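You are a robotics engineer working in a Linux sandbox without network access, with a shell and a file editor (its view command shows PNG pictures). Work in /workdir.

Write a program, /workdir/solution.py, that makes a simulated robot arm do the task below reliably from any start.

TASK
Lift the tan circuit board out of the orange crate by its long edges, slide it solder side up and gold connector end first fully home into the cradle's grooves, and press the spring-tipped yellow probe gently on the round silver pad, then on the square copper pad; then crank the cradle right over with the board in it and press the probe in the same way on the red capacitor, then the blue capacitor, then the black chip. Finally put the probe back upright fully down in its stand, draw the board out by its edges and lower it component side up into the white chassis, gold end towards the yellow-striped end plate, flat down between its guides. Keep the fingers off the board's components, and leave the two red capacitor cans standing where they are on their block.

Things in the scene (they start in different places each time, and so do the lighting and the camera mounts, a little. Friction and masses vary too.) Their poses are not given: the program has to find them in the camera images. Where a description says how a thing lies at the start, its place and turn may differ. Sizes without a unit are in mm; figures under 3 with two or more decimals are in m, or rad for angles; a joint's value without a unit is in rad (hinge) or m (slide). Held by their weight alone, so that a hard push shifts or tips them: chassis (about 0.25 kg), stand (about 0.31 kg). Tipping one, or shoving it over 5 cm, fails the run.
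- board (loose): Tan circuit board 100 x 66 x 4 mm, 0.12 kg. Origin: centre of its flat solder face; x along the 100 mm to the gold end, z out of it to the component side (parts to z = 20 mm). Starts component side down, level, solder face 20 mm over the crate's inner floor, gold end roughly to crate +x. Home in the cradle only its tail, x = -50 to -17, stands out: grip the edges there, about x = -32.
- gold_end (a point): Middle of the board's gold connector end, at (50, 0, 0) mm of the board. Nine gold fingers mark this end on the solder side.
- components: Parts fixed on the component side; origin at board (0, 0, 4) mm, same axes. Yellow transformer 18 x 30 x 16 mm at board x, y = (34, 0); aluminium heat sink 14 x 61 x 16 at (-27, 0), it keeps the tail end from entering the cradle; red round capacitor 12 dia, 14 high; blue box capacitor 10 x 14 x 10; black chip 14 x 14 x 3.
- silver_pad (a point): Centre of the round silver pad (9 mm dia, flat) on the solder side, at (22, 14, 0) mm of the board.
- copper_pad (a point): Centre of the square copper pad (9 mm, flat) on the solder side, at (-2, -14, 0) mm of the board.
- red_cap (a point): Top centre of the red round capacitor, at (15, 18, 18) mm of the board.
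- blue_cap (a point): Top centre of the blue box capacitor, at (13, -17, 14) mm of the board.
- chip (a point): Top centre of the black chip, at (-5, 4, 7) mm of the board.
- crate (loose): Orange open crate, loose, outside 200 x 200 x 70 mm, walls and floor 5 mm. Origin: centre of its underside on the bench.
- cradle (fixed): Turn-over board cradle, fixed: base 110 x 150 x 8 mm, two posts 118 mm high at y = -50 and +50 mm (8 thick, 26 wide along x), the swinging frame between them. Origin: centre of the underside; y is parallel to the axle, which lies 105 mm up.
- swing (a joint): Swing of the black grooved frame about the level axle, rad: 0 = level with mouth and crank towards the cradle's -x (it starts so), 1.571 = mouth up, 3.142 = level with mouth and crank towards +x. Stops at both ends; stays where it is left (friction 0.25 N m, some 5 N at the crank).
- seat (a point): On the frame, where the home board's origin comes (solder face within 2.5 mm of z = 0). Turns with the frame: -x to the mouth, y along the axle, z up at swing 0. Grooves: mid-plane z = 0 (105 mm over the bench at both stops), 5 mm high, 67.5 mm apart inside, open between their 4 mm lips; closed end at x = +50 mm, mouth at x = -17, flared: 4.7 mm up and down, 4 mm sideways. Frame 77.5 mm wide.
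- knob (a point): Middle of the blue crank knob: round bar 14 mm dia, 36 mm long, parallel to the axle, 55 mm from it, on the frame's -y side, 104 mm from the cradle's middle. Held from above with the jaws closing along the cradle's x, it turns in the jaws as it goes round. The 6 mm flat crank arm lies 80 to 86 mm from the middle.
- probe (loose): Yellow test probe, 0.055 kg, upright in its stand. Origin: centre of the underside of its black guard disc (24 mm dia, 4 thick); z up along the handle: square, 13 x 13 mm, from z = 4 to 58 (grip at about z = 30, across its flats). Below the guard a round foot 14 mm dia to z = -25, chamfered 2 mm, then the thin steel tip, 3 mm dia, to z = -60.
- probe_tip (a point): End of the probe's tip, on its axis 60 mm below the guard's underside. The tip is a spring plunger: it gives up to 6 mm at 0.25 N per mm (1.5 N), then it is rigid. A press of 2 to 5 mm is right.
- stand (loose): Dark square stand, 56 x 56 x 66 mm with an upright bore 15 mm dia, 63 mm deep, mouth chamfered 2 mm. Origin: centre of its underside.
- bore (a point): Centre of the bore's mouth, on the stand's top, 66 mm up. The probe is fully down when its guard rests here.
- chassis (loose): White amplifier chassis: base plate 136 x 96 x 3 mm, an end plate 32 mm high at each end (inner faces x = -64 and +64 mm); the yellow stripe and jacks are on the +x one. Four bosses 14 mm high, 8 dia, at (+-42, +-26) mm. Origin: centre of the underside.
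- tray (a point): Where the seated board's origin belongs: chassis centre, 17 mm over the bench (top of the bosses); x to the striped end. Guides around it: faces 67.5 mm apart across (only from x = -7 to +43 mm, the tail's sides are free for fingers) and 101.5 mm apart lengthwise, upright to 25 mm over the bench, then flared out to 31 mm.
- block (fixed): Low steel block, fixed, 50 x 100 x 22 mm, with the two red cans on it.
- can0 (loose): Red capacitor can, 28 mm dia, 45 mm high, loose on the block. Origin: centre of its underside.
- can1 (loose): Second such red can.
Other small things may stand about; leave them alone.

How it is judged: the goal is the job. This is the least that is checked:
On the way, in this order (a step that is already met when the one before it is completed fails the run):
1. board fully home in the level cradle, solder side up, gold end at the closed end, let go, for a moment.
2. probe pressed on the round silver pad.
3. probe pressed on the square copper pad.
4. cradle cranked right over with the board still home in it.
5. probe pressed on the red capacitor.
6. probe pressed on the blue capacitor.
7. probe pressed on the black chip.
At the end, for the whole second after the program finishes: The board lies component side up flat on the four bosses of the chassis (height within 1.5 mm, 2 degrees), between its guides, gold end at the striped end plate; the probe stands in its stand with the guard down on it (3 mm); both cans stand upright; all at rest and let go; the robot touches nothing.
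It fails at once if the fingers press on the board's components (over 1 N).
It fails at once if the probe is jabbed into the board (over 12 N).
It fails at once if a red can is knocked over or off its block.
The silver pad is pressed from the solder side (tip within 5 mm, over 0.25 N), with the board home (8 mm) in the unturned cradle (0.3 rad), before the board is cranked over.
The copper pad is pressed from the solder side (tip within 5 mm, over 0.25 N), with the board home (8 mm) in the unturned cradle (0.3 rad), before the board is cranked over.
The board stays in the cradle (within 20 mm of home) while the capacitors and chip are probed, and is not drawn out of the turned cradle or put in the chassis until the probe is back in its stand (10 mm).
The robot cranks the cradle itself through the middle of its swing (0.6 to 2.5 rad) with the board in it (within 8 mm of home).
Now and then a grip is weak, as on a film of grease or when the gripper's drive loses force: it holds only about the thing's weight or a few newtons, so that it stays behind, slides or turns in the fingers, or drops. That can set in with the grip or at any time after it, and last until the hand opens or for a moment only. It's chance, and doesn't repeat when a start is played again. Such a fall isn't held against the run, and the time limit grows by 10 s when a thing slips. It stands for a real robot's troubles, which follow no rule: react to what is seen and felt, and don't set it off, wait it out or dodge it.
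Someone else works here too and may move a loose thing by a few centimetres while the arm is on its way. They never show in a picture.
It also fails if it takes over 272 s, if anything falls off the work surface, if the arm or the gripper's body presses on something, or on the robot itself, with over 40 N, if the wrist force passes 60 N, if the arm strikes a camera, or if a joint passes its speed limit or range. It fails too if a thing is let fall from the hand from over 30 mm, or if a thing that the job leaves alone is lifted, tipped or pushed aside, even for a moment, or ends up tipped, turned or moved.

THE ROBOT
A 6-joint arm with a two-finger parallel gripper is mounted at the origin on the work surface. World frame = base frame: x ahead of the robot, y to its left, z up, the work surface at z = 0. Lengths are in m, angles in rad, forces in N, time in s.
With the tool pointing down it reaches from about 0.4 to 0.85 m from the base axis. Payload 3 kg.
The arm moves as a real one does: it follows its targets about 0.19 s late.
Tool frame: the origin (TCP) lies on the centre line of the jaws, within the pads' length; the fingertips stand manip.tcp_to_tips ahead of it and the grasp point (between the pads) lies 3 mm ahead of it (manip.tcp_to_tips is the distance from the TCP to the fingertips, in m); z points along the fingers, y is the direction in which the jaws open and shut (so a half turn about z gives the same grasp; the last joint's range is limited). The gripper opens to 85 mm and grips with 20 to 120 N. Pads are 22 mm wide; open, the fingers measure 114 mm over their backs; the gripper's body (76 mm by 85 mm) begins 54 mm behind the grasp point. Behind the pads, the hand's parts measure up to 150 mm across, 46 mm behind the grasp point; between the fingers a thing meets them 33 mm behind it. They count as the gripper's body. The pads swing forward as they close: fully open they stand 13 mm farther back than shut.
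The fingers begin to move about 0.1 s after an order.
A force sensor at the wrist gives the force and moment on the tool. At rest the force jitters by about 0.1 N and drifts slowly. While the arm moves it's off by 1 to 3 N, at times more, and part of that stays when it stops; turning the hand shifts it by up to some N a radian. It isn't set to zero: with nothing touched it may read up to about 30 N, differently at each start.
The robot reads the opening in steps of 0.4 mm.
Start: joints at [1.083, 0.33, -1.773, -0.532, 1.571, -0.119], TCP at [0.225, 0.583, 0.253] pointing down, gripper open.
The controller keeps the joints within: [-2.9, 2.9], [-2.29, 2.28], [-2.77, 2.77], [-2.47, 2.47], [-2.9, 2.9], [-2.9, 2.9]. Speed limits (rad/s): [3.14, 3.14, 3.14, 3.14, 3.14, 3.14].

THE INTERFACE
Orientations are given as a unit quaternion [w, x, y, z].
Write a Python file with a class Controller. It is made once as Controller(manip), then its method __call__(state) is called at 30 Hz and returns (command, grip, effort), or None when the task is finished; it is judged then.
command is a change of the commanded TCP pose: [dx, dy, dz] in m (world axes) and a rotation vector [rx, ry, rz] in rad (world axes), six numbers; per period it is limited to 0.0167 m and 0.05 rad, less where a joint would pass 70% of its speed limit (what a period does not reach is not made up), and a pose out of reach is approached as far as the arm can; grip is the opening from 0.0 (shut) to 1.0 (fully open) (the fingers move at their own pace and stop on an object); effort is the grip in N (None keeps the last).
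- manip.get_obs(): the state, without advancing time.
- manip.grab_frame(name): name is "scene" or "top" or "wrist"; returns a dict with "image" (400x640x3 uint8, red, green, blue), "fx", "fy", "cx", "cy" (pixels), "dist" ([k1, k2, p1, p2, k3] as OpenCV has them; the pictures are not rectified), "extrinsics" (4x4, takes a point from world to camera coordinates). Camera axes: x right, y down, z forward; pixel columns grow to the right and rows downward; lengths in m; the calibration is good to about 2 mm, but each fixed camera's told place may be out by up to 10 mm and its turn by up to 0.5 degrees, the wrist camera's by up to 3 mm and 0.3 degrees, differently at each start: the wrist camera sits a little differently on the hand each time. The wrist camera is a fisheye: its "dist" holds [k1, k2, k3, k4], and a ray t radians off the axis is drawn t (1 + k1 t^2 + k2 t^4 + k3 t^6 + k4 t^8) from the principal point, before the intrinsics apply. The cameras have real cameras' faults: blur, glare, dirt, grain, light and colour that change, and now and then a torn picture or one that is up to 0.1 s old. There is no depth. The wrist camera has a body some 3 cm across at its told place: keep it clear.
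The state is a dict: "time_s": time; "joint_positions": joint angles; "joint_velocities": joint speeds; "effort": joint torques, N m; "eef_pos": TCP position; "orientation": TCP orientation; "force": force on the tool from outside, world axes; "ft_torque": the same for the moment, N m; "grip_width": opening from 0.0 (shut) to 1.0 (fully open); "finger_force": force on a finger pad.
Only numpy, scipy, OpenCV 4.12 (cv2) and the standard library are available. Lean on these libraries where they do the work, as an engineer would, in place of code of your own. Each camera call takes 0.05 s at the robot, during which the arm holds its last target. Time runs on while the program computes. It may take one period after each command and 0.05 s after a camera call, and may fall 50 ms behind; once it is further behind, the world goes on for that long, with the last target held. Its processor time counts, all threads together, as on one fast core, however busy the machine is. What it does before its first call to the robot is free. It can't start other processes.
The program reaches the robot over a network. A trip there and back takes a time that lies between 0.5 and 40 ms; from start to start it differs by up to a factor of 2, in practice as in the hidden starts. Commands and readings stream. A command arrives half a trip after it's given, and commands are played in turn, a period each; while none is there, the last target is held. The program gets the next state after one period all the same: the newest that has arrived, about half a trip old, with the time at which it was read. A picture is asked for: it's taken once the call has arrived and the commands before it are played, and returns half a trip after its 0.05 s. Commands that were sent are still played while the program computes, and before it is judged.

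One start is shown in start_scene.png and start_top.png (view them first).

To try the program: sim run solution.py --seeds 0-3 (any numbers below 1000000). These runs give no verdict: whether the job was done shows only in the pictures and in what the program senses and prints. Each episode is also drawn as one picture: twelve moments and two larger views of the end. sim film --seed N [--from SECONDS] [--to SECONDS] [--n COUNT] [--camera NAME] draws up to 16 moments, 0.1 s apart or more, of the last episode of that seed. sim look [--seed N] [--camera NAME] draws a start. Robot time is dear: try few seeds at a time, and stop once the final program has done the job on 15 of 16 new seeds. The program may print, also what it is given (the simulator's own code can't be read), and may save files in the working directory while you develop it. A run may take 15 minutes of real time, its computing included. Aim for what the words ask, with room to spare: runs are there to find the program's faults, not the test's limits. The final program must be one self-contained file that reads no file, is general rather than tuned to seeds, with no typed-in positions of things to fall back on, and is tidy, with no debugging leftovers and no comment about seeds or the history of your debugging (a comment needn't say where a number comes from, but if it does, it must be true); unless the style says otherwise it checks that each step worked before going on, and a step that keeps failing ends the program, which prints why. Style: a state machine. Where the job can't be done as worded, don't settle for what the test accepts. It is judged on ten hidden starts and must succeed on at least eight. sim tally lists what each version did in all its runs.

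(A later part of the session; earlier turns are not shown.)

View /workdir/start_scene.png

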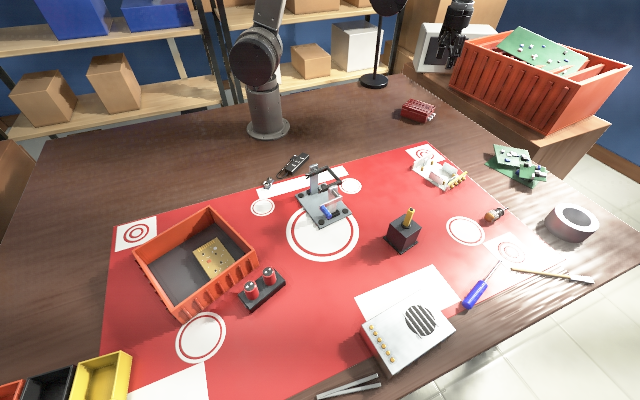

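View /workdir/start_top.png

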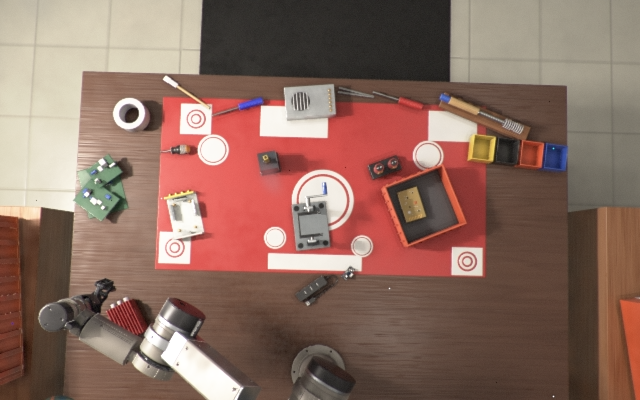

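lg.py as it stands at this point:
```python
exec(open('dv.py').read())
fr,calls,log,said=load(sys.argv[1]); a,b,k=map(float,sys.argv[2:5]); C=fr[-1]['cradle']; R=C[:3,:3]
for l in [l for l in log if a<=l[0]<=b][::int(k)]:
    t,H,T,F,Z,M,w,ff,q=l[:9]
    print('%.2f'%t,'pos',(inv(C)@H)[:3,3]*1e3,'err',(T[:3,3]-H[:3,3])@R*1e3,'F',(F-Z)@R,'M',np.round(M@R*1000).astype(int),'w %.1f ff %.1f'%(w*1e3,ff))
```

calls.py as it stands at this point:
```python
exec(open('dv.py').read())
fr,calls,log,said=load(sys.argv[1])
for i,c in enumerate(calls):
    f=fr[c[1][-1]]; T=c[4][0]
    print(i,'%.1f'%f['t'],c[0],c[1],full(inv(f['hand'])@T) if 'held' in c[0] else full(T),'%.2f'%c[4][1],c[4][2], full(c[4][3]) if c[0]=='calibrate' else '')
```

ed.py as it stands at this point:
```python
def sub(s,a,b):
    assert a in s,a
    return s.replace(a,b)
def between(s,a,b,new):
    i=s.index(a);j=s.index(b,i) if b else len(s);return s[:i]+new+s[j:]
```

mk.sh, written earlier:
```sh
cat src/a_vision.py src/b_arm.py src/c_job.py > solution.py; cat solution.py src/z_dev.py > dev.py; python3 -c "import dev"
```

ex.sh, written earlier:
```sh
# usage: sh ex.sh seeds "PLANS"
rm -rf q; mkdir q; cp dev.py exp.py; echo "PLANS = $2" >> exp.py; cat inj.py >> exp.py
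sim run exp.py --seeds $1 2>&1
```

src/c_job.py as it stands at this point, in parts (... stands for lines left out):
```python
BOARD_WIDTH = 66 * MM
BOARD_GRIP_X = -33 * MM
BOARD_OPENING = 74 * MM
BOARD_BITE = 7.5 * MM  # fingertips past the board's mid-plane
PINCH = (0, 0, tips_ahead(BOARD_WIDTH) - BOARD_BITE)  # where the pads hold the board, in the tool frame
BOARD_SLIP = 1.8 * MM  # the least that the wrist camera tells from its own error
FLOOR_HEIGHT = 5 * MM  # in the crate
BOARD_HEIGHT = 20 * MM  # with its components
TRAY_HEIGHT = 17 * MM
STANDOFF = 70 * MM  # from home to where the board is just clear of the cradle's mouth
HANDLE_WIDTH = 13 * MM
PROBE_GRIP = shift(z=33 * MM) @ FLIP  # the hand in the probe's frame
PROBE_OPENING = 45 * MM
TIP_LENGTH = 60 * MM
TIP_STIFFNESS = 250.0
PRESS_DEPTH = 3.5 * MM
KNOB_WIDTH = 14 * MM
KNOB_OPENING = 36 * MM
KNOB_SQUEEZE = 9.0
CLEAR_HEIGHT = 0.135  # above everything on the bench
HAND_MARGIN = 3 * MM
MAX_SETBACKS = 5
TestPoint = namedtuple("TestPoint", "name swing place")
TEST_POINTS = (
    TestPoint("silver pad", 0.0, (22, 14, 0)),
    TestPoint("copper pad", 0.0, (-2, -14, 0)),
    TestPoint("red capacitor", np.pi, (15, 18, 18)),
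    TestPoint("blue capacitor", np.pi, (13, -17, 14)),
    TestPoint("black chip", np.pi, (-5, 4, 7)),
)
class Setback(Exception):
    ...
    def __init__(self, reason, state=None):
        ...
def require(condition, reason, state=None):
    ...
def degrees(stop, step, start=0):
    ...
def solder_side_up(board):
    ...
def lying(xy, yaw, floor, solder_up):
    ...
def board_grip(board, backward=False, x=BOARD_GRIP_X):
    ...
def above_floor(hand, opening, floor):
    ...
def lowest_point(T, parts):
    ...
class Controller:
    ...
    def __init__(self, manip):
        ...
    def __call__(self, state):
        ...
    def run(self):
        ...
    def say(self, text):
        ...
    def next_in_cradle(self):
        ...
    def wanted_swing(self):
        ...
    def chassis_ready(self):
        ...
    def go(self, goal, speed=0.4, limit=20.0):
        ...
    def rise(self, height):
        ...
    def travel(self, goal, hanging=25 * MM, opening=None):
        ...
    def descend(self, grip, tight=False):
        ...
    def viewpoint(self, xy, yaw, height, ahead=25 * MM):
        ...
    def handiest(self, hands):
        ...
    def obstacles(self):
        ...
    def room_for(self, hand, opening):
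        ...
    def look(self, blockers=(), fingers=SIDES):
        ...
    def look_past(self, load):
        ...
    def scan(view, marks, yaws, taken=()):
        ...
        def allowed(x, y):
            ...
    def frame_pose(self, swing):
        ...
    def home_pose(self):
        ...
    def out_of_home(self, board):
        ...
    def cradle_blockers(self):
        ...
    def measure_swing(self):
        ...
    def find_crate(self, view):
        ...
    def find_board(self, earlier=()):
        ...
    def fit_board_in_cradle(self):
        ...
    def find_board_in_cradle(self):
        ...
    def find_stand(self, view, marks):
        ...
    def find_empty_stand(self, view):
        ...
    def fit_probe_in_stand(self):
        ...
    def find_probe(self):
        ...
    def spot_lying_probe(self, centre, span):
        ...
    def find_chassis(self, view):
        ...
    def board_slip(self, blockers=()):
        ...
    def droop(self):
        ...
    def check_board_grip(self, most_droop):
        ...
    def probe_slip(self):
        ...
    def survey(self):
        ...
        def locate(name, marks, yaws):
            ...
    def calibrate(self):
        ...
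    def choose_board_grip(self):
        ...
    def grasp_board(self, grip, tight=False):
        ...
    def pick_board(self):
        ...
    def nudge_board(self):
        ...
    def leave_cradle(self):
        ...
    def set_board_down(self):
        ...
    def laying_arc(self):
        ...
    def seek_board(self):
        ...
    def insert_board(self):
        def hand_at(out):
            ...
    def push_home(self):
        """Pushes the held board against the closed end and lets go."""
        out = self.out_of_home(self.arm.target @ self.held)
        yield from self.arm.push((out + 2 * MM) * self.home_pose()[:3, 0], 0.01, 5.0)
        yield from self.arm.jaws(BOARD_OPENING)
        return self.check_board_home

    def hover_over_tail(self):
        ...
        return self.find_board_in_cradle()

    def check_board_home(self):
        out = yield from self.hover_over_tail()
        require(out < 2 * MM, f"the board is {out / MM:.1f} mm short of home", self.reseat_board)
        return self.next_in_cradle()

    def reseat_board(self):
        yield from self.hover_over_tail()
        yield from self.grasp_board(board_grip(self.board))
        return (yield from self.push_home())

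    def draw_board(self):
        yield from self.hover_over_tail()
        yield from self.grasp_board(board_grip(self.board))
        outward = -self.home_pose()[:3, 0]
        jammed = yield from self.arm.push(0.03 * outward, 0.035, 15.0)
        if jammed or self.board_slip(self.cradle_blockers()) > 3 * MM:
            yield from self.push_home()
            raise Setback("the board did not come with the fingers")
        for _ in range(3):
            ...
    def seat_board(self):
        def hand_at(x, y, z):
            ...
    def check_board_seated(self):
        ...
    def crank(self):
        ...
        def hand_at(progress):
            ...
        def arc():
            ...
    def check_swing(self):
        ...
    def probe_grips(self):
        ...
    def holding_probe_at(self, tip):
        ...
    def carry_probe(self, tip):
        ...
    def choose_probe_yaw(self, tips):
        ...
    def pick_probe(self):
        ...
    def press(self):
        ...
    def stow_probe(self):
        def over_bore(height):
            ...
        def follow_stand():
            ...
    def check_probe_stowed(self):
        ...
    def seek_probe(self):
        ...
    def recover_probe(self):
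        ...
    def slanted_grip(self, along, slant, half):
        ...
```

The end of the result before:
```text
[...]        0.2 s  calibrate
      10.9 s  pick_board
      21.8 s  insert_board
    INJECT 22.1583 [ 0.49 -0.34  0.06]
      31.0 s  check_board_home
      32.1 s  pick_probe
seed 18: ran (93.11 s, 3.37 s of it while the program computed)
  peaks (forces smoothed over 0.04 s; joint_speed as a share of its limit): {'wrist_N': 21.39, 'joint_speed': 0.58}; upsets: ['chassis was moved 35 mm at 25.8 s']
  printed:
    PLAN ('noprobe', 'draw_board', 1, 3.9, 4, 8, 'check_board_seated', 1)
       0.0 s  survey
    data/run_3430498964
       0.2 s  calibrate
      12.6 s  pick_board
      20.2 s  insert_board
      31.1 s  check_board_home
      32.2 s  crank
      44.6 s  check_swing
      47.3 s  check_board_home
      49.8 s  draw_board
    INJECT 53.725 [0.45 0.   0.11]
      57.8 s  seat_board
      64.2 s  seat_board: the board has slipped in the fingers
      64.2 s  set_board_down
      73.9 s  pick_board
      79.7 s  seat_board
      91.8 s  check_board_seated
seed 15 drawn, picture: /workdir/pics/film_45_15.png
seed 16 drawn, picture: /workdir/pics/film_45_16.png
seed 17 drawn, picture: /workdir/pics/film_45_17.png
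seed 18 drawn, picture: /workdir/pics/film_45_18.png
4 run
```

```bash
cd /workdir && python lg.py 3429599409 61.2 63.4 3; python calls.py 3429599409 | tail -42 | cut -c1-140| awk 'NR%6==1'; python lg.py 3429599409 49.2 51.4 4; echo; python lg.py 3430498964 53.5 58 5;  python calls.py 3430498964 | grep board_slip | awk '$2>52' | awk '$NF>0' | cut -c1-140 | tail -40;  python - <<'E'
exec(open('dv.py').read())
fr,calls,log,said=load('3429599409'); print(full(fr[-1]['cradle']))
ims=[cv2.resize(f['f']['image'][...,::-1],None,fx=1.4,fy=1.4) for f in fr if f['t']>44][:6]
tile(ims,2)
E
```

View /workdir/m.png

```text
61.21 pos [ 54.15   0.44 138.27] err [  1.19  -0.01 -13.77] F [-0.41  0.41 -0.74] M [-231  110 -167] w 74.2 ff 0.0
61.31 pos [ 54.76   0.51 131.72] err [  1.12  -0.02 -12.54] F [ 1.13  0.54 -0.97] M [-236  105 -156] w 74.2 ff 0.0
61.41 pos [ 55.33   0.57 125.64] err [  0.96  -0.04 -10.52] F [-0.28 -0.46 -0.58] M [-231  101 -162] w 74.2 ff 0.0
61.51 pos [ 55.81   0.62 120.39] err [ 0.72 -0.07 -7.66] F [-0.28  0.31  0.39] M [-221  103 -174] w 74.2 ff 0.0
61.61 pos [ 56.19   0.69 116.32] err [ 0.4  -0.12 -4.08] F [0.05 0.04 0.54] M [-230  113 -175] w 74.2 ff 0.0
61.71 pos [ 56.42   0.72 113.84] err [ 0.17 -0.16 -1.61] F [-0.06  0.14 -0.41] M [-223   91 -165] w 74.2 ff 0.0
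61.81 pos [ 56.5    0.71 112.83] err [ 0.08 -0.15 -0.6 ] F [-0.01  0.29 -0.07] M [-221  117 -173] w 74.2 ff 0.0
61.91 pos [ 56.53   0.69 112.53] err [ 0.06 -0.12 -0.3 ] F [ 0.09  0.18 -0.25] M [-225  130 -160] w 74.2 ff 0.0
62.01 pos [ 56.55   0.68 112.44] err [ 0.04 -0.12 -0.2 ] F [-0.08 -0.02  0.14] M [-233   85 -180] w 74.2 ff 0.0
62.11 pos [ 56.54   0.68 112.41] err [ 0.04 -0.11 -0.18] F [-0.06 -0.17  0.13] M [-244  103 -158] w 67.2 ff 0.0
62.21 pos [ 56.56   0.49 112.64] err [ 0.02  0.08 -0.4 ] F [-0.71  3.84  8.23] M [ 517  261 -377] w 63.9 ff 47.3
62.31 pos [ 56.56   0.5  112.62] err [-0.3   0.09 -0.33] F [-0.73  3.8   8.26] M [ 510  260 -365] w 63.9 ff 47.3
62.41 pos [ 56.56   0.49 112.63] err [-1.29  0.18 -0.17] F [-0.77  3.7   8.26] M [ 512  284 -363] w 63.9 ff 47.3
62.51 pos [ 56.55   0.49 112.63] err [-2.28  0.26  0.  ] F [-0.67  3.75  8.22] M [ 513  276 -365] w 63.9 ff 47.3
62.61 pos [ 56.55   0.56 112.6 ] err [-3.26  0.25  0.22] F [-0.15  0.1   9.76] M [-207  158 -304] w 63.9 ff 47.5
62.71 pos [ 56.53   0.72 112.49] err [-4.23  0.04  0.56] F [ 0.26 -4.47 11.77] M [-1031    60  -165] w 63.9 ff 47.6
62.81 pos [ 56.51   0.88 112.39] err [-5.2  -0.22  0.96] F [ 0.79 -4.89 14.46] M [-1135    42  -165] w 63.9 ff 47.8
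62.91 pos [ 56.3    0.95 112.31] err [ 0.08 -0.02  0.03] F [ 8.42 -3.47 17.03] M [ -883 -1366  -119] w 63.9 ff 48.0
63.01 pos [ 56.06   0.98 112.25] err [ 0.32 -0.05  0.08] F [-0.11  0.54  0.39] M [-218  131 -165] w 66.5 ff 0.0
63.11 pos [ 56.79   1.23 111.64] err [-0.41 -0.3   0.69] F [ 0.49 -0.54  0.43] M [-217   85 -167] w 73.8 ff 0.0
63.21 pos [ 57.08   1.29 111.55] err [-0.7  -0.36  0.79] F [ 0.05 -0.07  0.02] M [-228  106 -156] w 74.2 ff 0.0
63.31 pos [ 57.09   1.29 111.55] err [-0.7  -0.36  3.43] F [-0.02 -0.12  0.01] M [-227   99 -172] w 74.2 ff 0.0
114 69.3 fit_board_in_cradle [22] (464.3 104.2 103.0 r [ -0.     0.   -87.62]) 0.82 159 
120 70.0 fit_board_in_cradle [23] (464.3 104.2 103.0 r [ -0.     0.   -87.63]) 0.82 159 
126 74.4 fit_board_in_cradle [24] (464.3 104.1 103.0 r [ -0.     0.   -87.13]) 0.81 155 
132 75.1 fit_board_in_cradle [25] (464.3 104.1 103.0 r [ -0.     0.   -87.14]) 0.81 155 
138 79.3 fit_board_in_cradle [26] (464.3 103.9 103.0 r [ -0.     0.   -86.66]) 0.82 155 
144 79.9 fit_board_in_cradle [27] (464.3 103.9 103.0 r [ -0.     0.   -86.64]) 0.82 155 
150 84.2 fit_board_in_cradle [28] (464.3 103.7 103.0 r [ -0.    0.  -86.6]) 0.82 155 
49.22 pos [ 51.45   0.64 112.51] err [-0.2  -0.11 -0.27] F [ 0.84 -0.01  4.1 ] M [ -57   62 -207] w 63.9 ff 48.0
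49.35 pos [ 51.45   0.61 112.54] err [ 0.95 -0.08 -0.29] F [0.66 0.77 3.58] M [ -20   88 -231] w 63.9 ff 48.5
49.48 pos [ 51.45   0.61 112.54] err [ 5.57 -0.06 -0.22] F [0.6  0.74 3.45] M [ -27   86 -225] w 63.9 ff 48.5
49.62 pos [ 53.46   0.37 112.66] err [ 8.17  0.19 -0.29] F [-1.37  0.33  2.64] M [-201  332 -171] w 63.9 ff 48.7
49.75 pos [ 58.07   0.35 112.4 ] err [ 8.18  0.22 -0.  ] F [-0.87 -0.49 -0.85] M [-238   94 -162] w 67.9 ff 0.0
49.88 pos [ 63.02   0.39 112.48] err [ 7.85  0.17 -0.09] F [-0.16  0.51  0.07] M [-227  111 -178] w 67.9 ff 0.0
50.02 pos [ 67.83   0.46 112.55] err [ 7.65  0.1  -0.15] F [ 0.12 -0.13 -0.04] M [-235   91 -172] w 67.9 ff 0.0
50.15 pos [ 72.52   0.53 112.57] err [ 7.57  0.03 -0.17] F [-0.34 -0.13 -0.01] M [-235   97 -173] w 67.9 ff 0.0
50.28 pos [ 77.14   0.57 112.56] err [ 4.11 -0.01 -0.17] F [-0.2   0.4  -0.61] M [-223   88 -174] w 67.9 ff 0.0
50.42 pos [ 80.11   0.62 112.55] err [ 1.14 -0.06 -0.15] F [-0.35  0.12 -0.46] M [-219   98 -171] w 67.9 ff 0.0
51.19 pos [ 80.93   0.41 112.74] err [ 0.  0. -0.] F [-3.31  2.15  6.07] M [ 201  741 -239] w 62.8 ff 23.9
51.33 pos [ 80.78   0.42 112.7 ] err [ 0.15 -0.    0.04] F [-0.15  0.04 -0.7 ] M [-206   90 -170] w 69.8 ff 0.0

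53.50 pos [ 80.51  -0.15 112.56] err [ 0.78  0.05 -0.29] F [-0.53 -0.05 -0.94] M [ -13   24 -101] w 64.7 ff 24.5
53.79 pos [ 81.62  -0.13 112.51] err [ 4.21  0.03 -0.25] F [-0.84  0.13 -0.62] M [ -36   59 -113] w 64.7 ff 24.5
53.96 pos [ 84.89  -0.12 112.5 ] err [ 6.61  0.02 -0.23] F [0.19 0.35 0.27] M [  -5   -1 -107] w 68.7 ff 0.0
54.12 pos [ 90.17  -0.13 112.49] err [ 7.    0.03 -0.23] F [ 0.03  0.31 -0.7 ] M [ -8   0 -94] w 66.1 ff 0.0
54.29 pos [ 95.76  -0.11 112.47] err [ 7.09  0.01 -0.21] F [-0.31  0.63  0.07] M [  10   96 -106] w 63.6 ff 49.3
54.46 pos [101.5   -0.07 112.41] err [ 7.02 -0.03 -0.15] F [-0.63 -0.02  0.26] M [-16  63 -99] w 63.6 ff 49.4
54.62 pos [107.17  -0.07 112.41] err [ 7.02 -0.03 -0.15] F [ 0.26 -0.08 -0.58] M [ -12   38 -105] w 63.6 ff 49.4
54.79 pos [112.83  -0.08 112.43] err [ 7.04 -0.02 -0.17] F [-0.78 -0.35 -1.41] M [ -19   14 -110] w 63.6 ff 49.5
54.96 pos [118.38  -0.05 112.4 ] err [ 2.62 -0.06 -0.14] F [ 0.24  0.17 -1.36] M [   0  -69 -116] w 63.6 ff 49.6
55.12 pos [120.84  -0.   112.24] err [ 1.16 -0.1   0.02] F [ 0.12  0.27 -1.23] M [ -10  -51 -107] w 63.6 ff 49.6
57.11 pos [122.25   0.52 110.36] err [ 4.72 -0.62  1.89] F [ 0.04  0.02 -1.13] M [ -14  -17 -105] w 63.6 ff 49.6
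57.27 pos [125.84   0.65 110.91] err [ 1.13 -0.75  1.35] F [ 0.19  0.5  -1.23] M [  -5  -51 -106] w 63.6 ff 49.6
57.50 pos [126.92   0.   112.36] err [ 1.76 -0.11 -0.11] F [-0.27  0.34 -1.5 ] M [  -7  -43 -109] w 63.6 ff 49.6
57.67 pos [128.11  -0.03 112.53] err [ 1.43 -0.07 -0.28] F [-0.2   0.46 -1.72] M [   9  -52 -115] w 63.6 ff 49.6
57.83 pos [129.32   0.02 112.48] err [ 0.22 -0.12  0.52] F [-0.03  0.28 -1.37] M [  -4  -57 -103] w 63.6 ff 49.6
91 60.8 board_slip [19] (439.6 -155.7 217.7 r [ 0.11 -0.51  0.13]) 0.83 287 
94 64.2 board_slip [22] (423.1 -254.8 52.2 r [-0.25 -1.68  3.64]) 0.27 95 
95 64.2 board_slip [22] (421.4 -253.6 43.4 r [0.79 8.92 3.37]) 0.45 145 
96 64.2 board_slip [22] (420.7 -254.0 41.3 r [ 1.13 10.9   3.6 ]) 0.54 172 
97 64.2 board_slip [22] (422.3 -252.9 55.9 r [ 0.65 -6.65  2.09]) 0.23 81 
98 64.2 board_slip [22] (422.9 -255.3 44.2 r [-0.31 -3.37  2.48]) 0.38 129 
99 64.2 board_slip [22] (421.3 -253.6 43.3 r [0.8  9.01 3.34]) 0.45 146 
100 64.2 board_slip [22] (420.8 -254.0 41.5 r [ 0.58 10.69  3.52]) 0.54 172 
101 64.2 board_slip [22] (420.7 -254.0 41.3 r [ 0.6  10.93  3.5 ]) 0.53 167 
102 64.2 board_slip [22] (420.6 -254.0 41.1 r [ 0.62 11.12  3.58]) 0.53 168 
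103 64.2 board_slip [22] (419.0 -254.5 36.4 r [ 0.14 16.66  3.35]) 0.81 239 
104 64.2 board_slip [22] (419.0 -254.4 36.4 r [ 0.14 16.68  3.35]) 0.81 239 
105 64.2 board_slip [22] (418.9 -254.4 36.3 r [ 0.14 16.72  3.35]) 0.81 240 
106 64.2 board_slip [22] (418.9 -254.4 36.3 r [ 0.12 16.74  3.36]) 0.82 241 
107 64.2 board_slip [22] (418.9 -254.4 36.3 r [ 0.13 16.77  3.35]) 0.82 240 
108 64.2 board_slip [22] (418.9 -254.4 36.3 r [ 0.12 16.78  3.36]) 0.82 240 
109 64.2 board_slip [22] (418.4 -254.6 34.6 r [-0.17 19.48  2.97]) 0.63 175 
110 64.2 board_slip [22] (413.4 -255.2 24.1 r [-0.6  32.02  2.46]) 0.40 101 
111 64.2 board_slip [22] (404.6 -255.3 33.7 r [-2.62 47.85 -0.3 ]) 0.17 40 
112 64.2 board_slip [22] (408.6 -256.2 19.5 r [-0.14 44.42  3.22]) 0.26 59 
113 64.2 board_slip [22] (400.1 -257.6 18.2 r [-3.87 53.39 -1.55]) 0.22 44 
114 64.2 board_slip [22] (400.3 -258.1 12.7 r [-0.51 56.73  2.79]) 0.27 54 
115 64.2 board_slip [22] (394.5 -258.5 14.0 r [-4.83 60.73 -2.16]) 0.21 41 
116 64.2 board_slip [22] (393.3 -259.6 5.0 r [-0.13 61.75  3.22]) 0.31 57 
117 64.2 board_slip [22] (389.1 -258.8 16.1 r [-6.44 69.99 -3.72]) 0.30 53 
118 64.2 board_slip [22] (388.6 -259.1 8.2 r [ 0.06 73.4   3.45]) 0.35 55 
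119 64.2 board_slip [22] (382.0 -259.6 20.9 r [-5.41 80.27 -2.23]) 0.11 16 
120 64.2 board_slip [22] (388.0 -259.6 13.3 r [ 0.01 78.23  3.33]) 0.36 51 
121 64.2 board_slip [22] (379.3 -256.9 15.4 r [166.41  89.31 169.66]) 0.40 38 
122 64.2 board_slip [22] (376.5 -258.2 9.4 r [ 6.24 89.09  9.47]) 0.37 39 
123 64.2 board_slip [22] (372.6 -257.5 19.6 r [ 179.49   80.01 -177.18]) 0.65 50 
124 64.2 board_slip [22] (370.6 -257.7 15.3 r [ 179.41   80.93 -177.24]) 0.65 50 
125 69.4 board_slip [23] (486.2 372.5 185.9 r [ 0.33 14.61  3.33]) 0.75 223 
126 69.4 board_slip [23] (486.2 372.5 185.9 r [ 0.31 14.64  3.33]) 0.75 221 
133 79.7 board_slip [26] (479.6 371.4 20.0 r [0.1  0.24 3.74]) 0.85 280 
134 79.7 board_slip [26] (479.6 371.4 20.0 r [0.08 0.23 3.75]) 0.85 281 
135 83.7 board_slip [27] (460.8 -152.2 217.0 r [0.03 0.14 3.59]) 0.80 263 
136 83.7 board_slip [27] (460.8 -152.2 217.0 r [0.02 0.16 3.59]) 0.80 263 
139 87.3 board_slip [30] (423.0 -254.3 52.3 r [0.17 0.13 3.47]) 0.88 290 
140 87.3 board_slip [30] (423.0 -254.3 52.3 r [0.14 0.13 3.46]) 0.89 291 
(466.0 81.5 0.0 r [ 0.    0.   91.81])
<sys>:0: UserWarning: Gimbal lock detected. Setting third angle to zero since it is not possible to uniquely determine all angles.
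<sys>:0: UserWarning: Gimbal lock detected. Setting third angle to zero since it is not possible to uniquely determine all angles.
```

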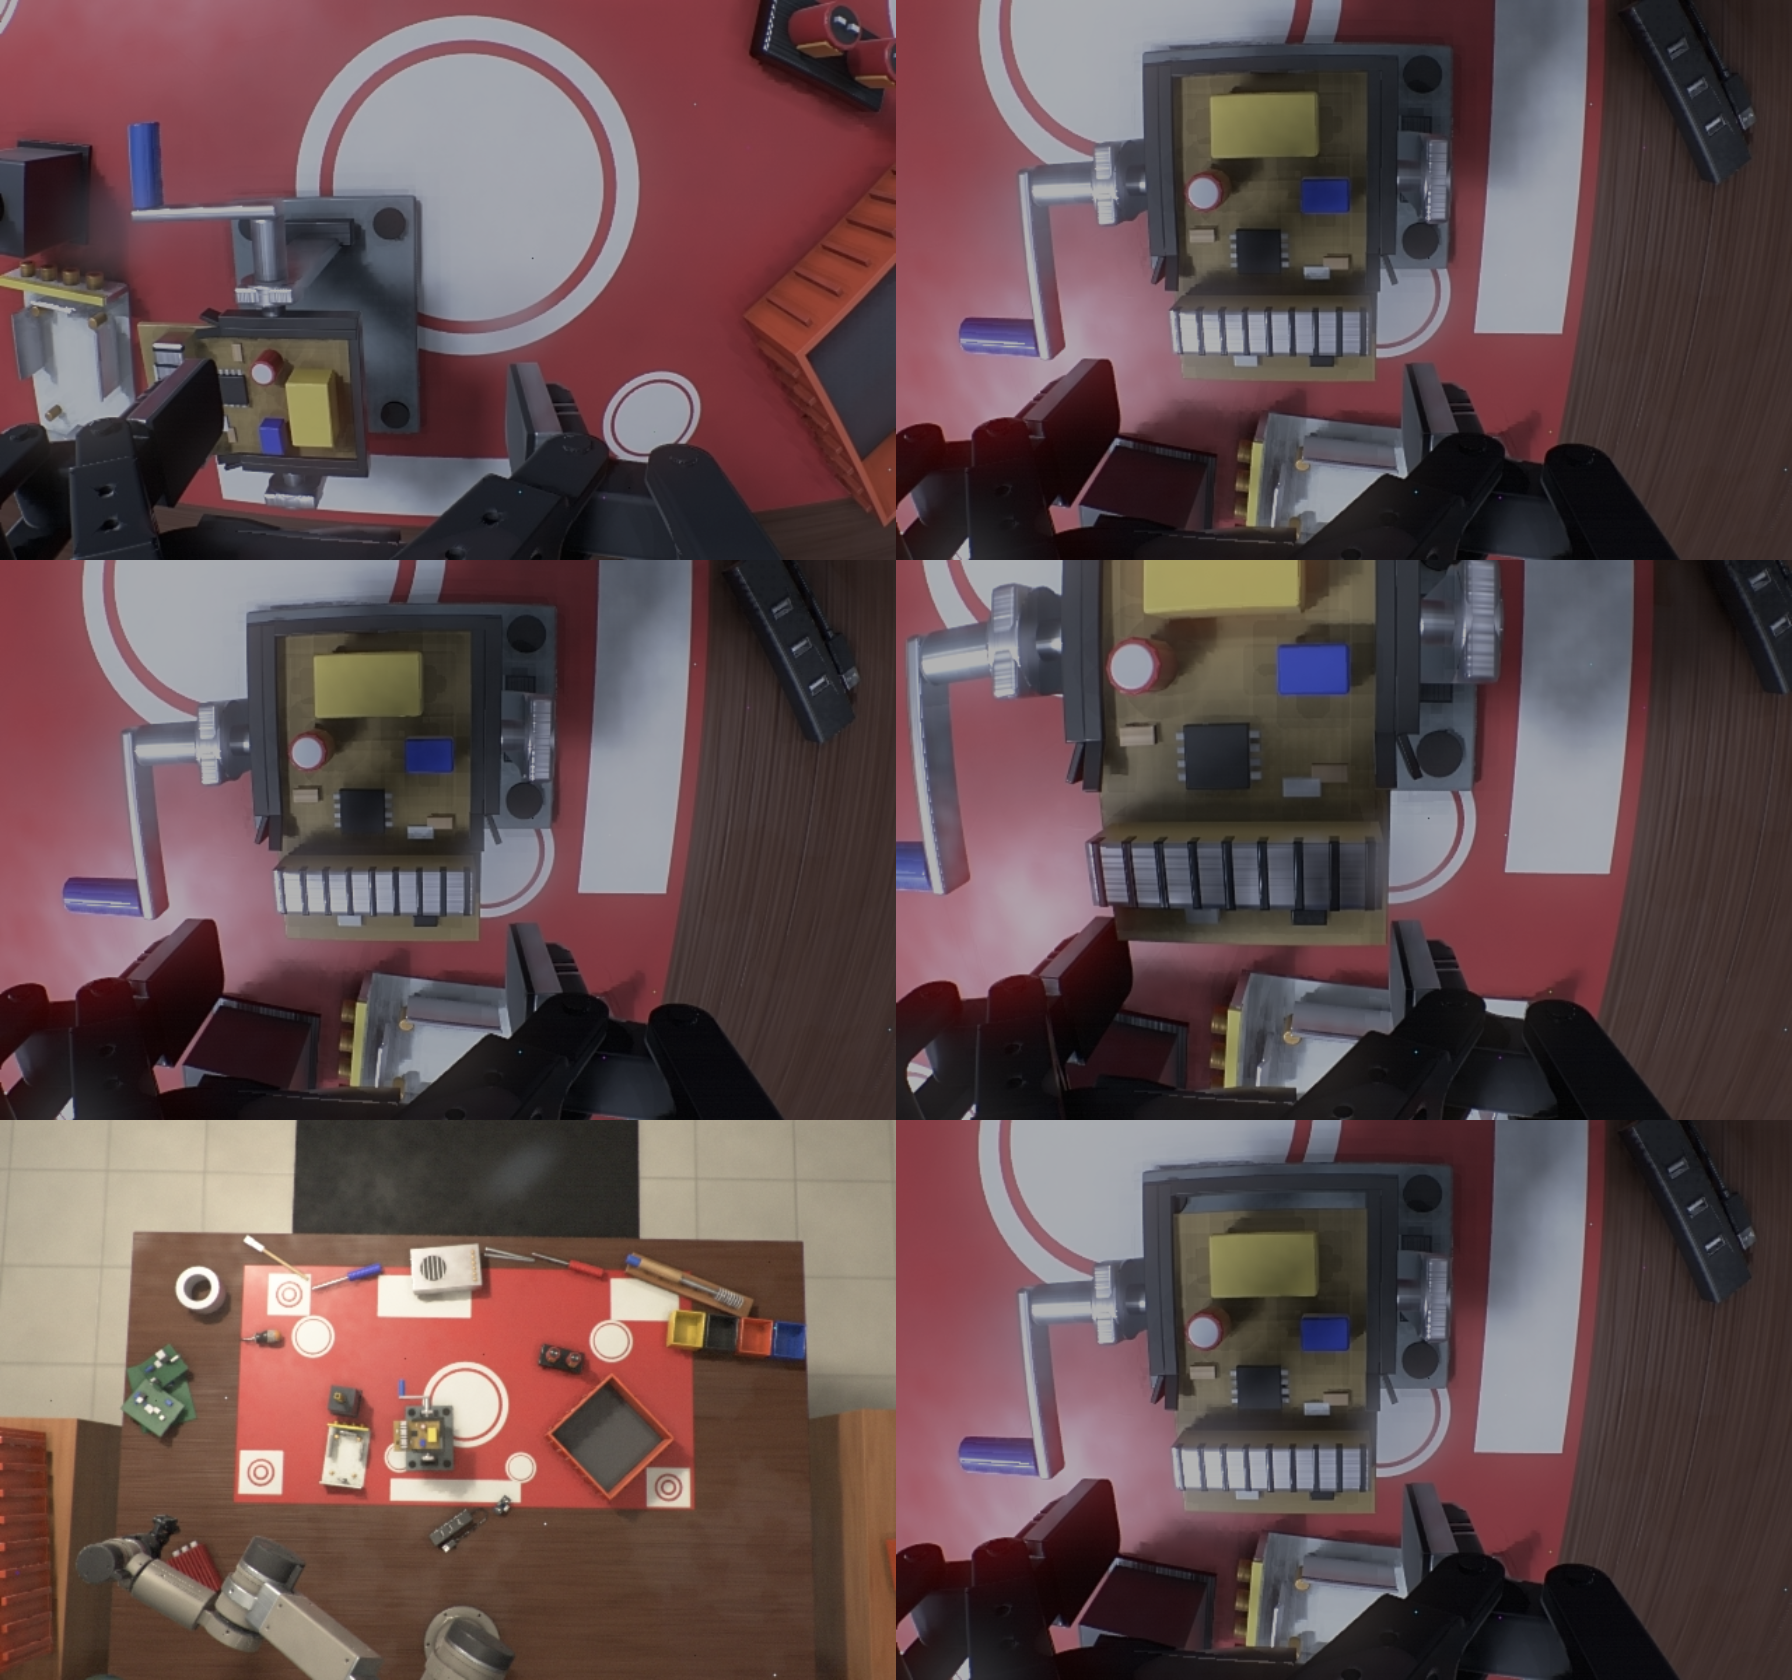

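```bash
cd /workdir && python lg.py 3430498964 61 64.4 6; python - <<'E'
from ed import *
s=open('src/c_job.py').read()
s=sub(s,"""    def reseat_board(self):
        yield from self.hover_over_tail()
        yield from self.grasp_board(board_grip(self.board))
        return (yield from self.push_home())

    def draw_board(self):
        yield from self.hover_over_tail()
        yield from self.grasp_board(board_grip(self.board))
""","""    def grasp_tail(self):
        \"\"\"Grips the board in line with the grooves and eases it off their lips, onto which the pads press it.\"\"\"
        yield from self.hover_over_tail()
        self.board[:3, :3] = self.home_pose()[:3, :3]
        yield from self.grasp_board(board_grip(self.board))
        yield from self.arm.move(shift(z=0.8 * MM) @ self.arm.target)
        yield from self.arm.wait(0.35)

    def reseat_board(self):
        yield from self.grasp_tail()
        return (yield from self.push_home())

    def draw_board(self):
        yield from self.grasp_tail()
""")
s=sub(s,"self.home_pose()[:3, 0], 0.01, 5.0)","self.home_pose()[:3, 0], 0.01, 9.0)")
s=sub(s,"(out + 2 * MM) * self","(out + 2.5 * MM) * self")
open('src/c_job.py','w').write(s)
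E
sh mk.sh
sh ex.sh 15,19,20,21 "[('noprobe','draw_board',1,3.5,4,24,'seat_board',1),('noprobe','draw_board',1,3.8,4,40,'seat_board',1),(None,'press',1,1.6,6,14,'press',3),(None,'insert_board',1,6.6,3,20,'pick_probe',1)]"
```

```text
61.02 pos [-57.66  86.62 230.57] err [-0.95 -0.13 -2.83] F [ 0.73  0.61 -1.44] M [ 58 -29 571] w 63.6 ff 49.7
61.22 pos [-59.76  85.5  226.87] err [ -8.52  -2.52 -28.85] F [ 0.54  0.38 -1.42] M [ 55 -38 565] w 63.6 ff 49.7
61.42 pos [-68.78  81.86 202.03] err [ -9.31  -2.2  -33.71] F [ 1.56  0.72 -1.34] M [ 50 -25 580] w 63.6 ff 49.7
61.62 pos [-77.92  78.67 176.42] err [ -1.09   0.69 -10.9 ] F [ 1.03  1.24 -2.38] M [ 77 -13 582] w 63.2 ff 39.6
61.82 pos [-79.52  78.48 168.53] err [ 0.51  0.88 -3.01] F [ 0.39  0.64 -1.8 ] M [ 61 -35 593] w 63.2 ff 38.5
62.02 pos [-79.15  78.97 166.41] err [ 0.14  0.4  -0.89] F [ 0.31  0.57 -1.12] M [ 56 -39 587] w 63.2 ff 38.5
62.22 pos [-78.95  79.17 165.82] err [-0.74  0.55 -0.34] F [ 0.52  0.58 -1.05] M [ 59 -33 577] w 63.2 ff 38.5
62.48 pos [-81.13  80.84 165.17] err [-22.94  12.7   -1.33] F [ 1.14 -0.68 -0.91] M [ 17 -77 583] w 63.2 ff 38.6
62.67 pos [-103.42   93.19  163.99] err [-34.82  23.39  -2.52] F [ 0.27  0.44 -1.01] M [ 35 -50 589] w 63.2 ff 38.6
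62.88 pos [-133.52  114.52  160.89] err [-17.79  12.16  -0.94] F [-0.59  1.51  0.15] M [ 71  14 575] w 63.2 ff 38.5
63.08 pos [-147.97  125.74  157.46] err [ -3.34   0.94 -19.67] F [ 0.93  1.04 -1.55] M [ 83 -30 584] w 63.2 ff 38.5
63.27 pos [-152.34  125.73  139.18] err [  1.03   0.95 -38.96] F [ 1.44  0.55 -1.07] M [ 71 -22 597] w 63.2 ff 38.7
63.48 pos [-153.65  125.22  105.15] err [  2.34   1.46 -34.81] F [ 1.12  0.65 -0.78] M [ 52 -18 575] w 63.2 ff 38.5
63.67 pos [-153.8   125.21   76.67] err [  2.49   1.47 -11.14] F [ 0.31  1.13 -2.31] M [ 51 -26 597] w 63.2 ff 38.3
63.88 pos [-152.63  125.98   67.75] err [ 1.32  0.7  -2.22] F [ 1.38  0.04 -1.05] M [  18 -109  615] w 63.2 ff 40.2
64.08 pos [-151.73  126.57   66.26] err [ 0.42  0.1  -0.73] F [ 1.37  0.51 -1.36] M [  27 -125  635] w 63.2 ff 39.7
seed 15: stopped at 51.99 s: the arm or the gripper's body pressed on something with over 40 N (gripper body on board_c0) (51.99 s, 1.88 s of it while the program computed)
  peaks (forces smoothed over 0.04 s; joint_speed as a share of its limit): {'wrist_N': 52.93, 'joint_speed': 0.52}
  printed:
    PLAN (None, 'press', 1, 1.6, 6, 14, 'press', 3)
       0.0 s  survey
    data/run_3729244201
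       0.2 s  calibrate
      10.3 s  pick_board
      19.8 s  insert_board
      28.6 s  check_board_home
      29.6 s  pick_probe
      35.6 s  press
    INJECT 37.2 [0.5  0.12 0.23]
      37.9 s  press: the thing slipped out of the fingers
      37.9 s  seek_probe
      43.2 s  recover_probe
seed 19: ran (65.65 s, 2.23 s of it while the program computed)
  peaks (forces smoothed over 0.04 s; joint_speed as a share of its limit): {'wrist_N': 18.48, 'joint_speed': 0.46}
  printed:
    PLAN ('noprobe', 'draw_board', 1, 3.8, 4, 40, 'seat_board', 1)
       0.0 s  survey
    data/run_3729180909
       0.2 s  calibrate
      10.6 s  pick_board
      20.9 s  insert_board
      31.3 s  check_board_home
      32.4 s  crank
      44.0 s  check_swing
      46.6 s  check_board_home
      49.4 s  draw_board
    INJECT 53.2167 [0.57 0.09 0.11]
      57.9 s  draw_board: the board did not come with the fingers
      57.9 s  draw_board
      64.2 s  seat_board
seed 20: ran (77.79 s, 3.59 s of it while the program computed)
  peaks (forces smoothed over 0.04 s; joint_speed as a share of its limit): {'wrist_N': 19.67, 'joint_speed': 0.52}; upsets: ['chassis was moved 26 mm at 38.4 s']
  printed:
    PLAN ('noprobe', 'draw_board', 1, 3.5, 4, 24, 'seat_board', 1)
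       0.0 s  survey
    data/run_3729157164
       0.2 s  calibrate
      13.5 s  pick_board
      22.0 s  pick_board: the board is not held by its tail
      22.0 s  set_board_down
      24.1 s  pick_board
      33.0 s  insert_board
      44.8 s  check_board_home
      45.9 s  crank
      57.6 s  check_swing
      60.2 s  check_board_home
      63.0 s  draw_board
    INJECT 66.5167 [0.45 0.01 0.11]
      70.3 s  draw_board: the board did not come with the fingers
      70.3 s  draw_board
      76.4 s  seat_board
seed 21: ran (90.72 s, 3.47 s of it while the program computed)
  peaks (forces smoothed over 0.04 s; joint_speed as a share of its limit): {'wrist_N': 22.8, 'joint_speed': 0.46}
  printed:
    PLAN (None, 'insert_board', 1, 6.6, 3, 20, 'pick_probe', 1)
       0.0 s  survey
    data/run_3729847055
       0.2 s  calibrate
      13.4 s  pick_board
      20.2 s  pick_board: the thing slipped out of the fingers
      20.2 s  seek_board
      26.6 s  pick_board
      37.5 s  insert_board
    INJECT 44.125 [ 0.48 -0.25  0.11]
      44.4 s  insert_board: the board has slipped in the fingers
      44.4 s  set_board_down
      46.6 s  set_board_down: the thing slipped out of the fingers
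      46.6 s  seek_board
      51.7 s  pick_board
      66.0 s  insert_board
      71.2 s  insert_board: the board did not enter the grooves
      71.2 s  insert_board
      75.8 s  insert_board: the board did not enter the grooves
      75.8 s  insert_board
      80.3 s  insert_board: the board did not enter the grooves
      80.3 s  insert_board
      84.9 s  insert_board: the board did not enter the grooves
      84.9 s  insert_board
      89.4 s  insert_board: the board did not enter the grooves
      89.4 s  giving up, insert_board keeps failing: the board did not enter the grooves
seed 15 drawn, picture: /workdir/pics/film_49_15.png
seed 19 drawn, picture: /workdir/pics/film_49_19.png
seed 20 drawn, picture: /workdir/pics/film_49_20.png
seed 21 drawn, picture: /workdir/pics/film_49_21.png
4 run
```

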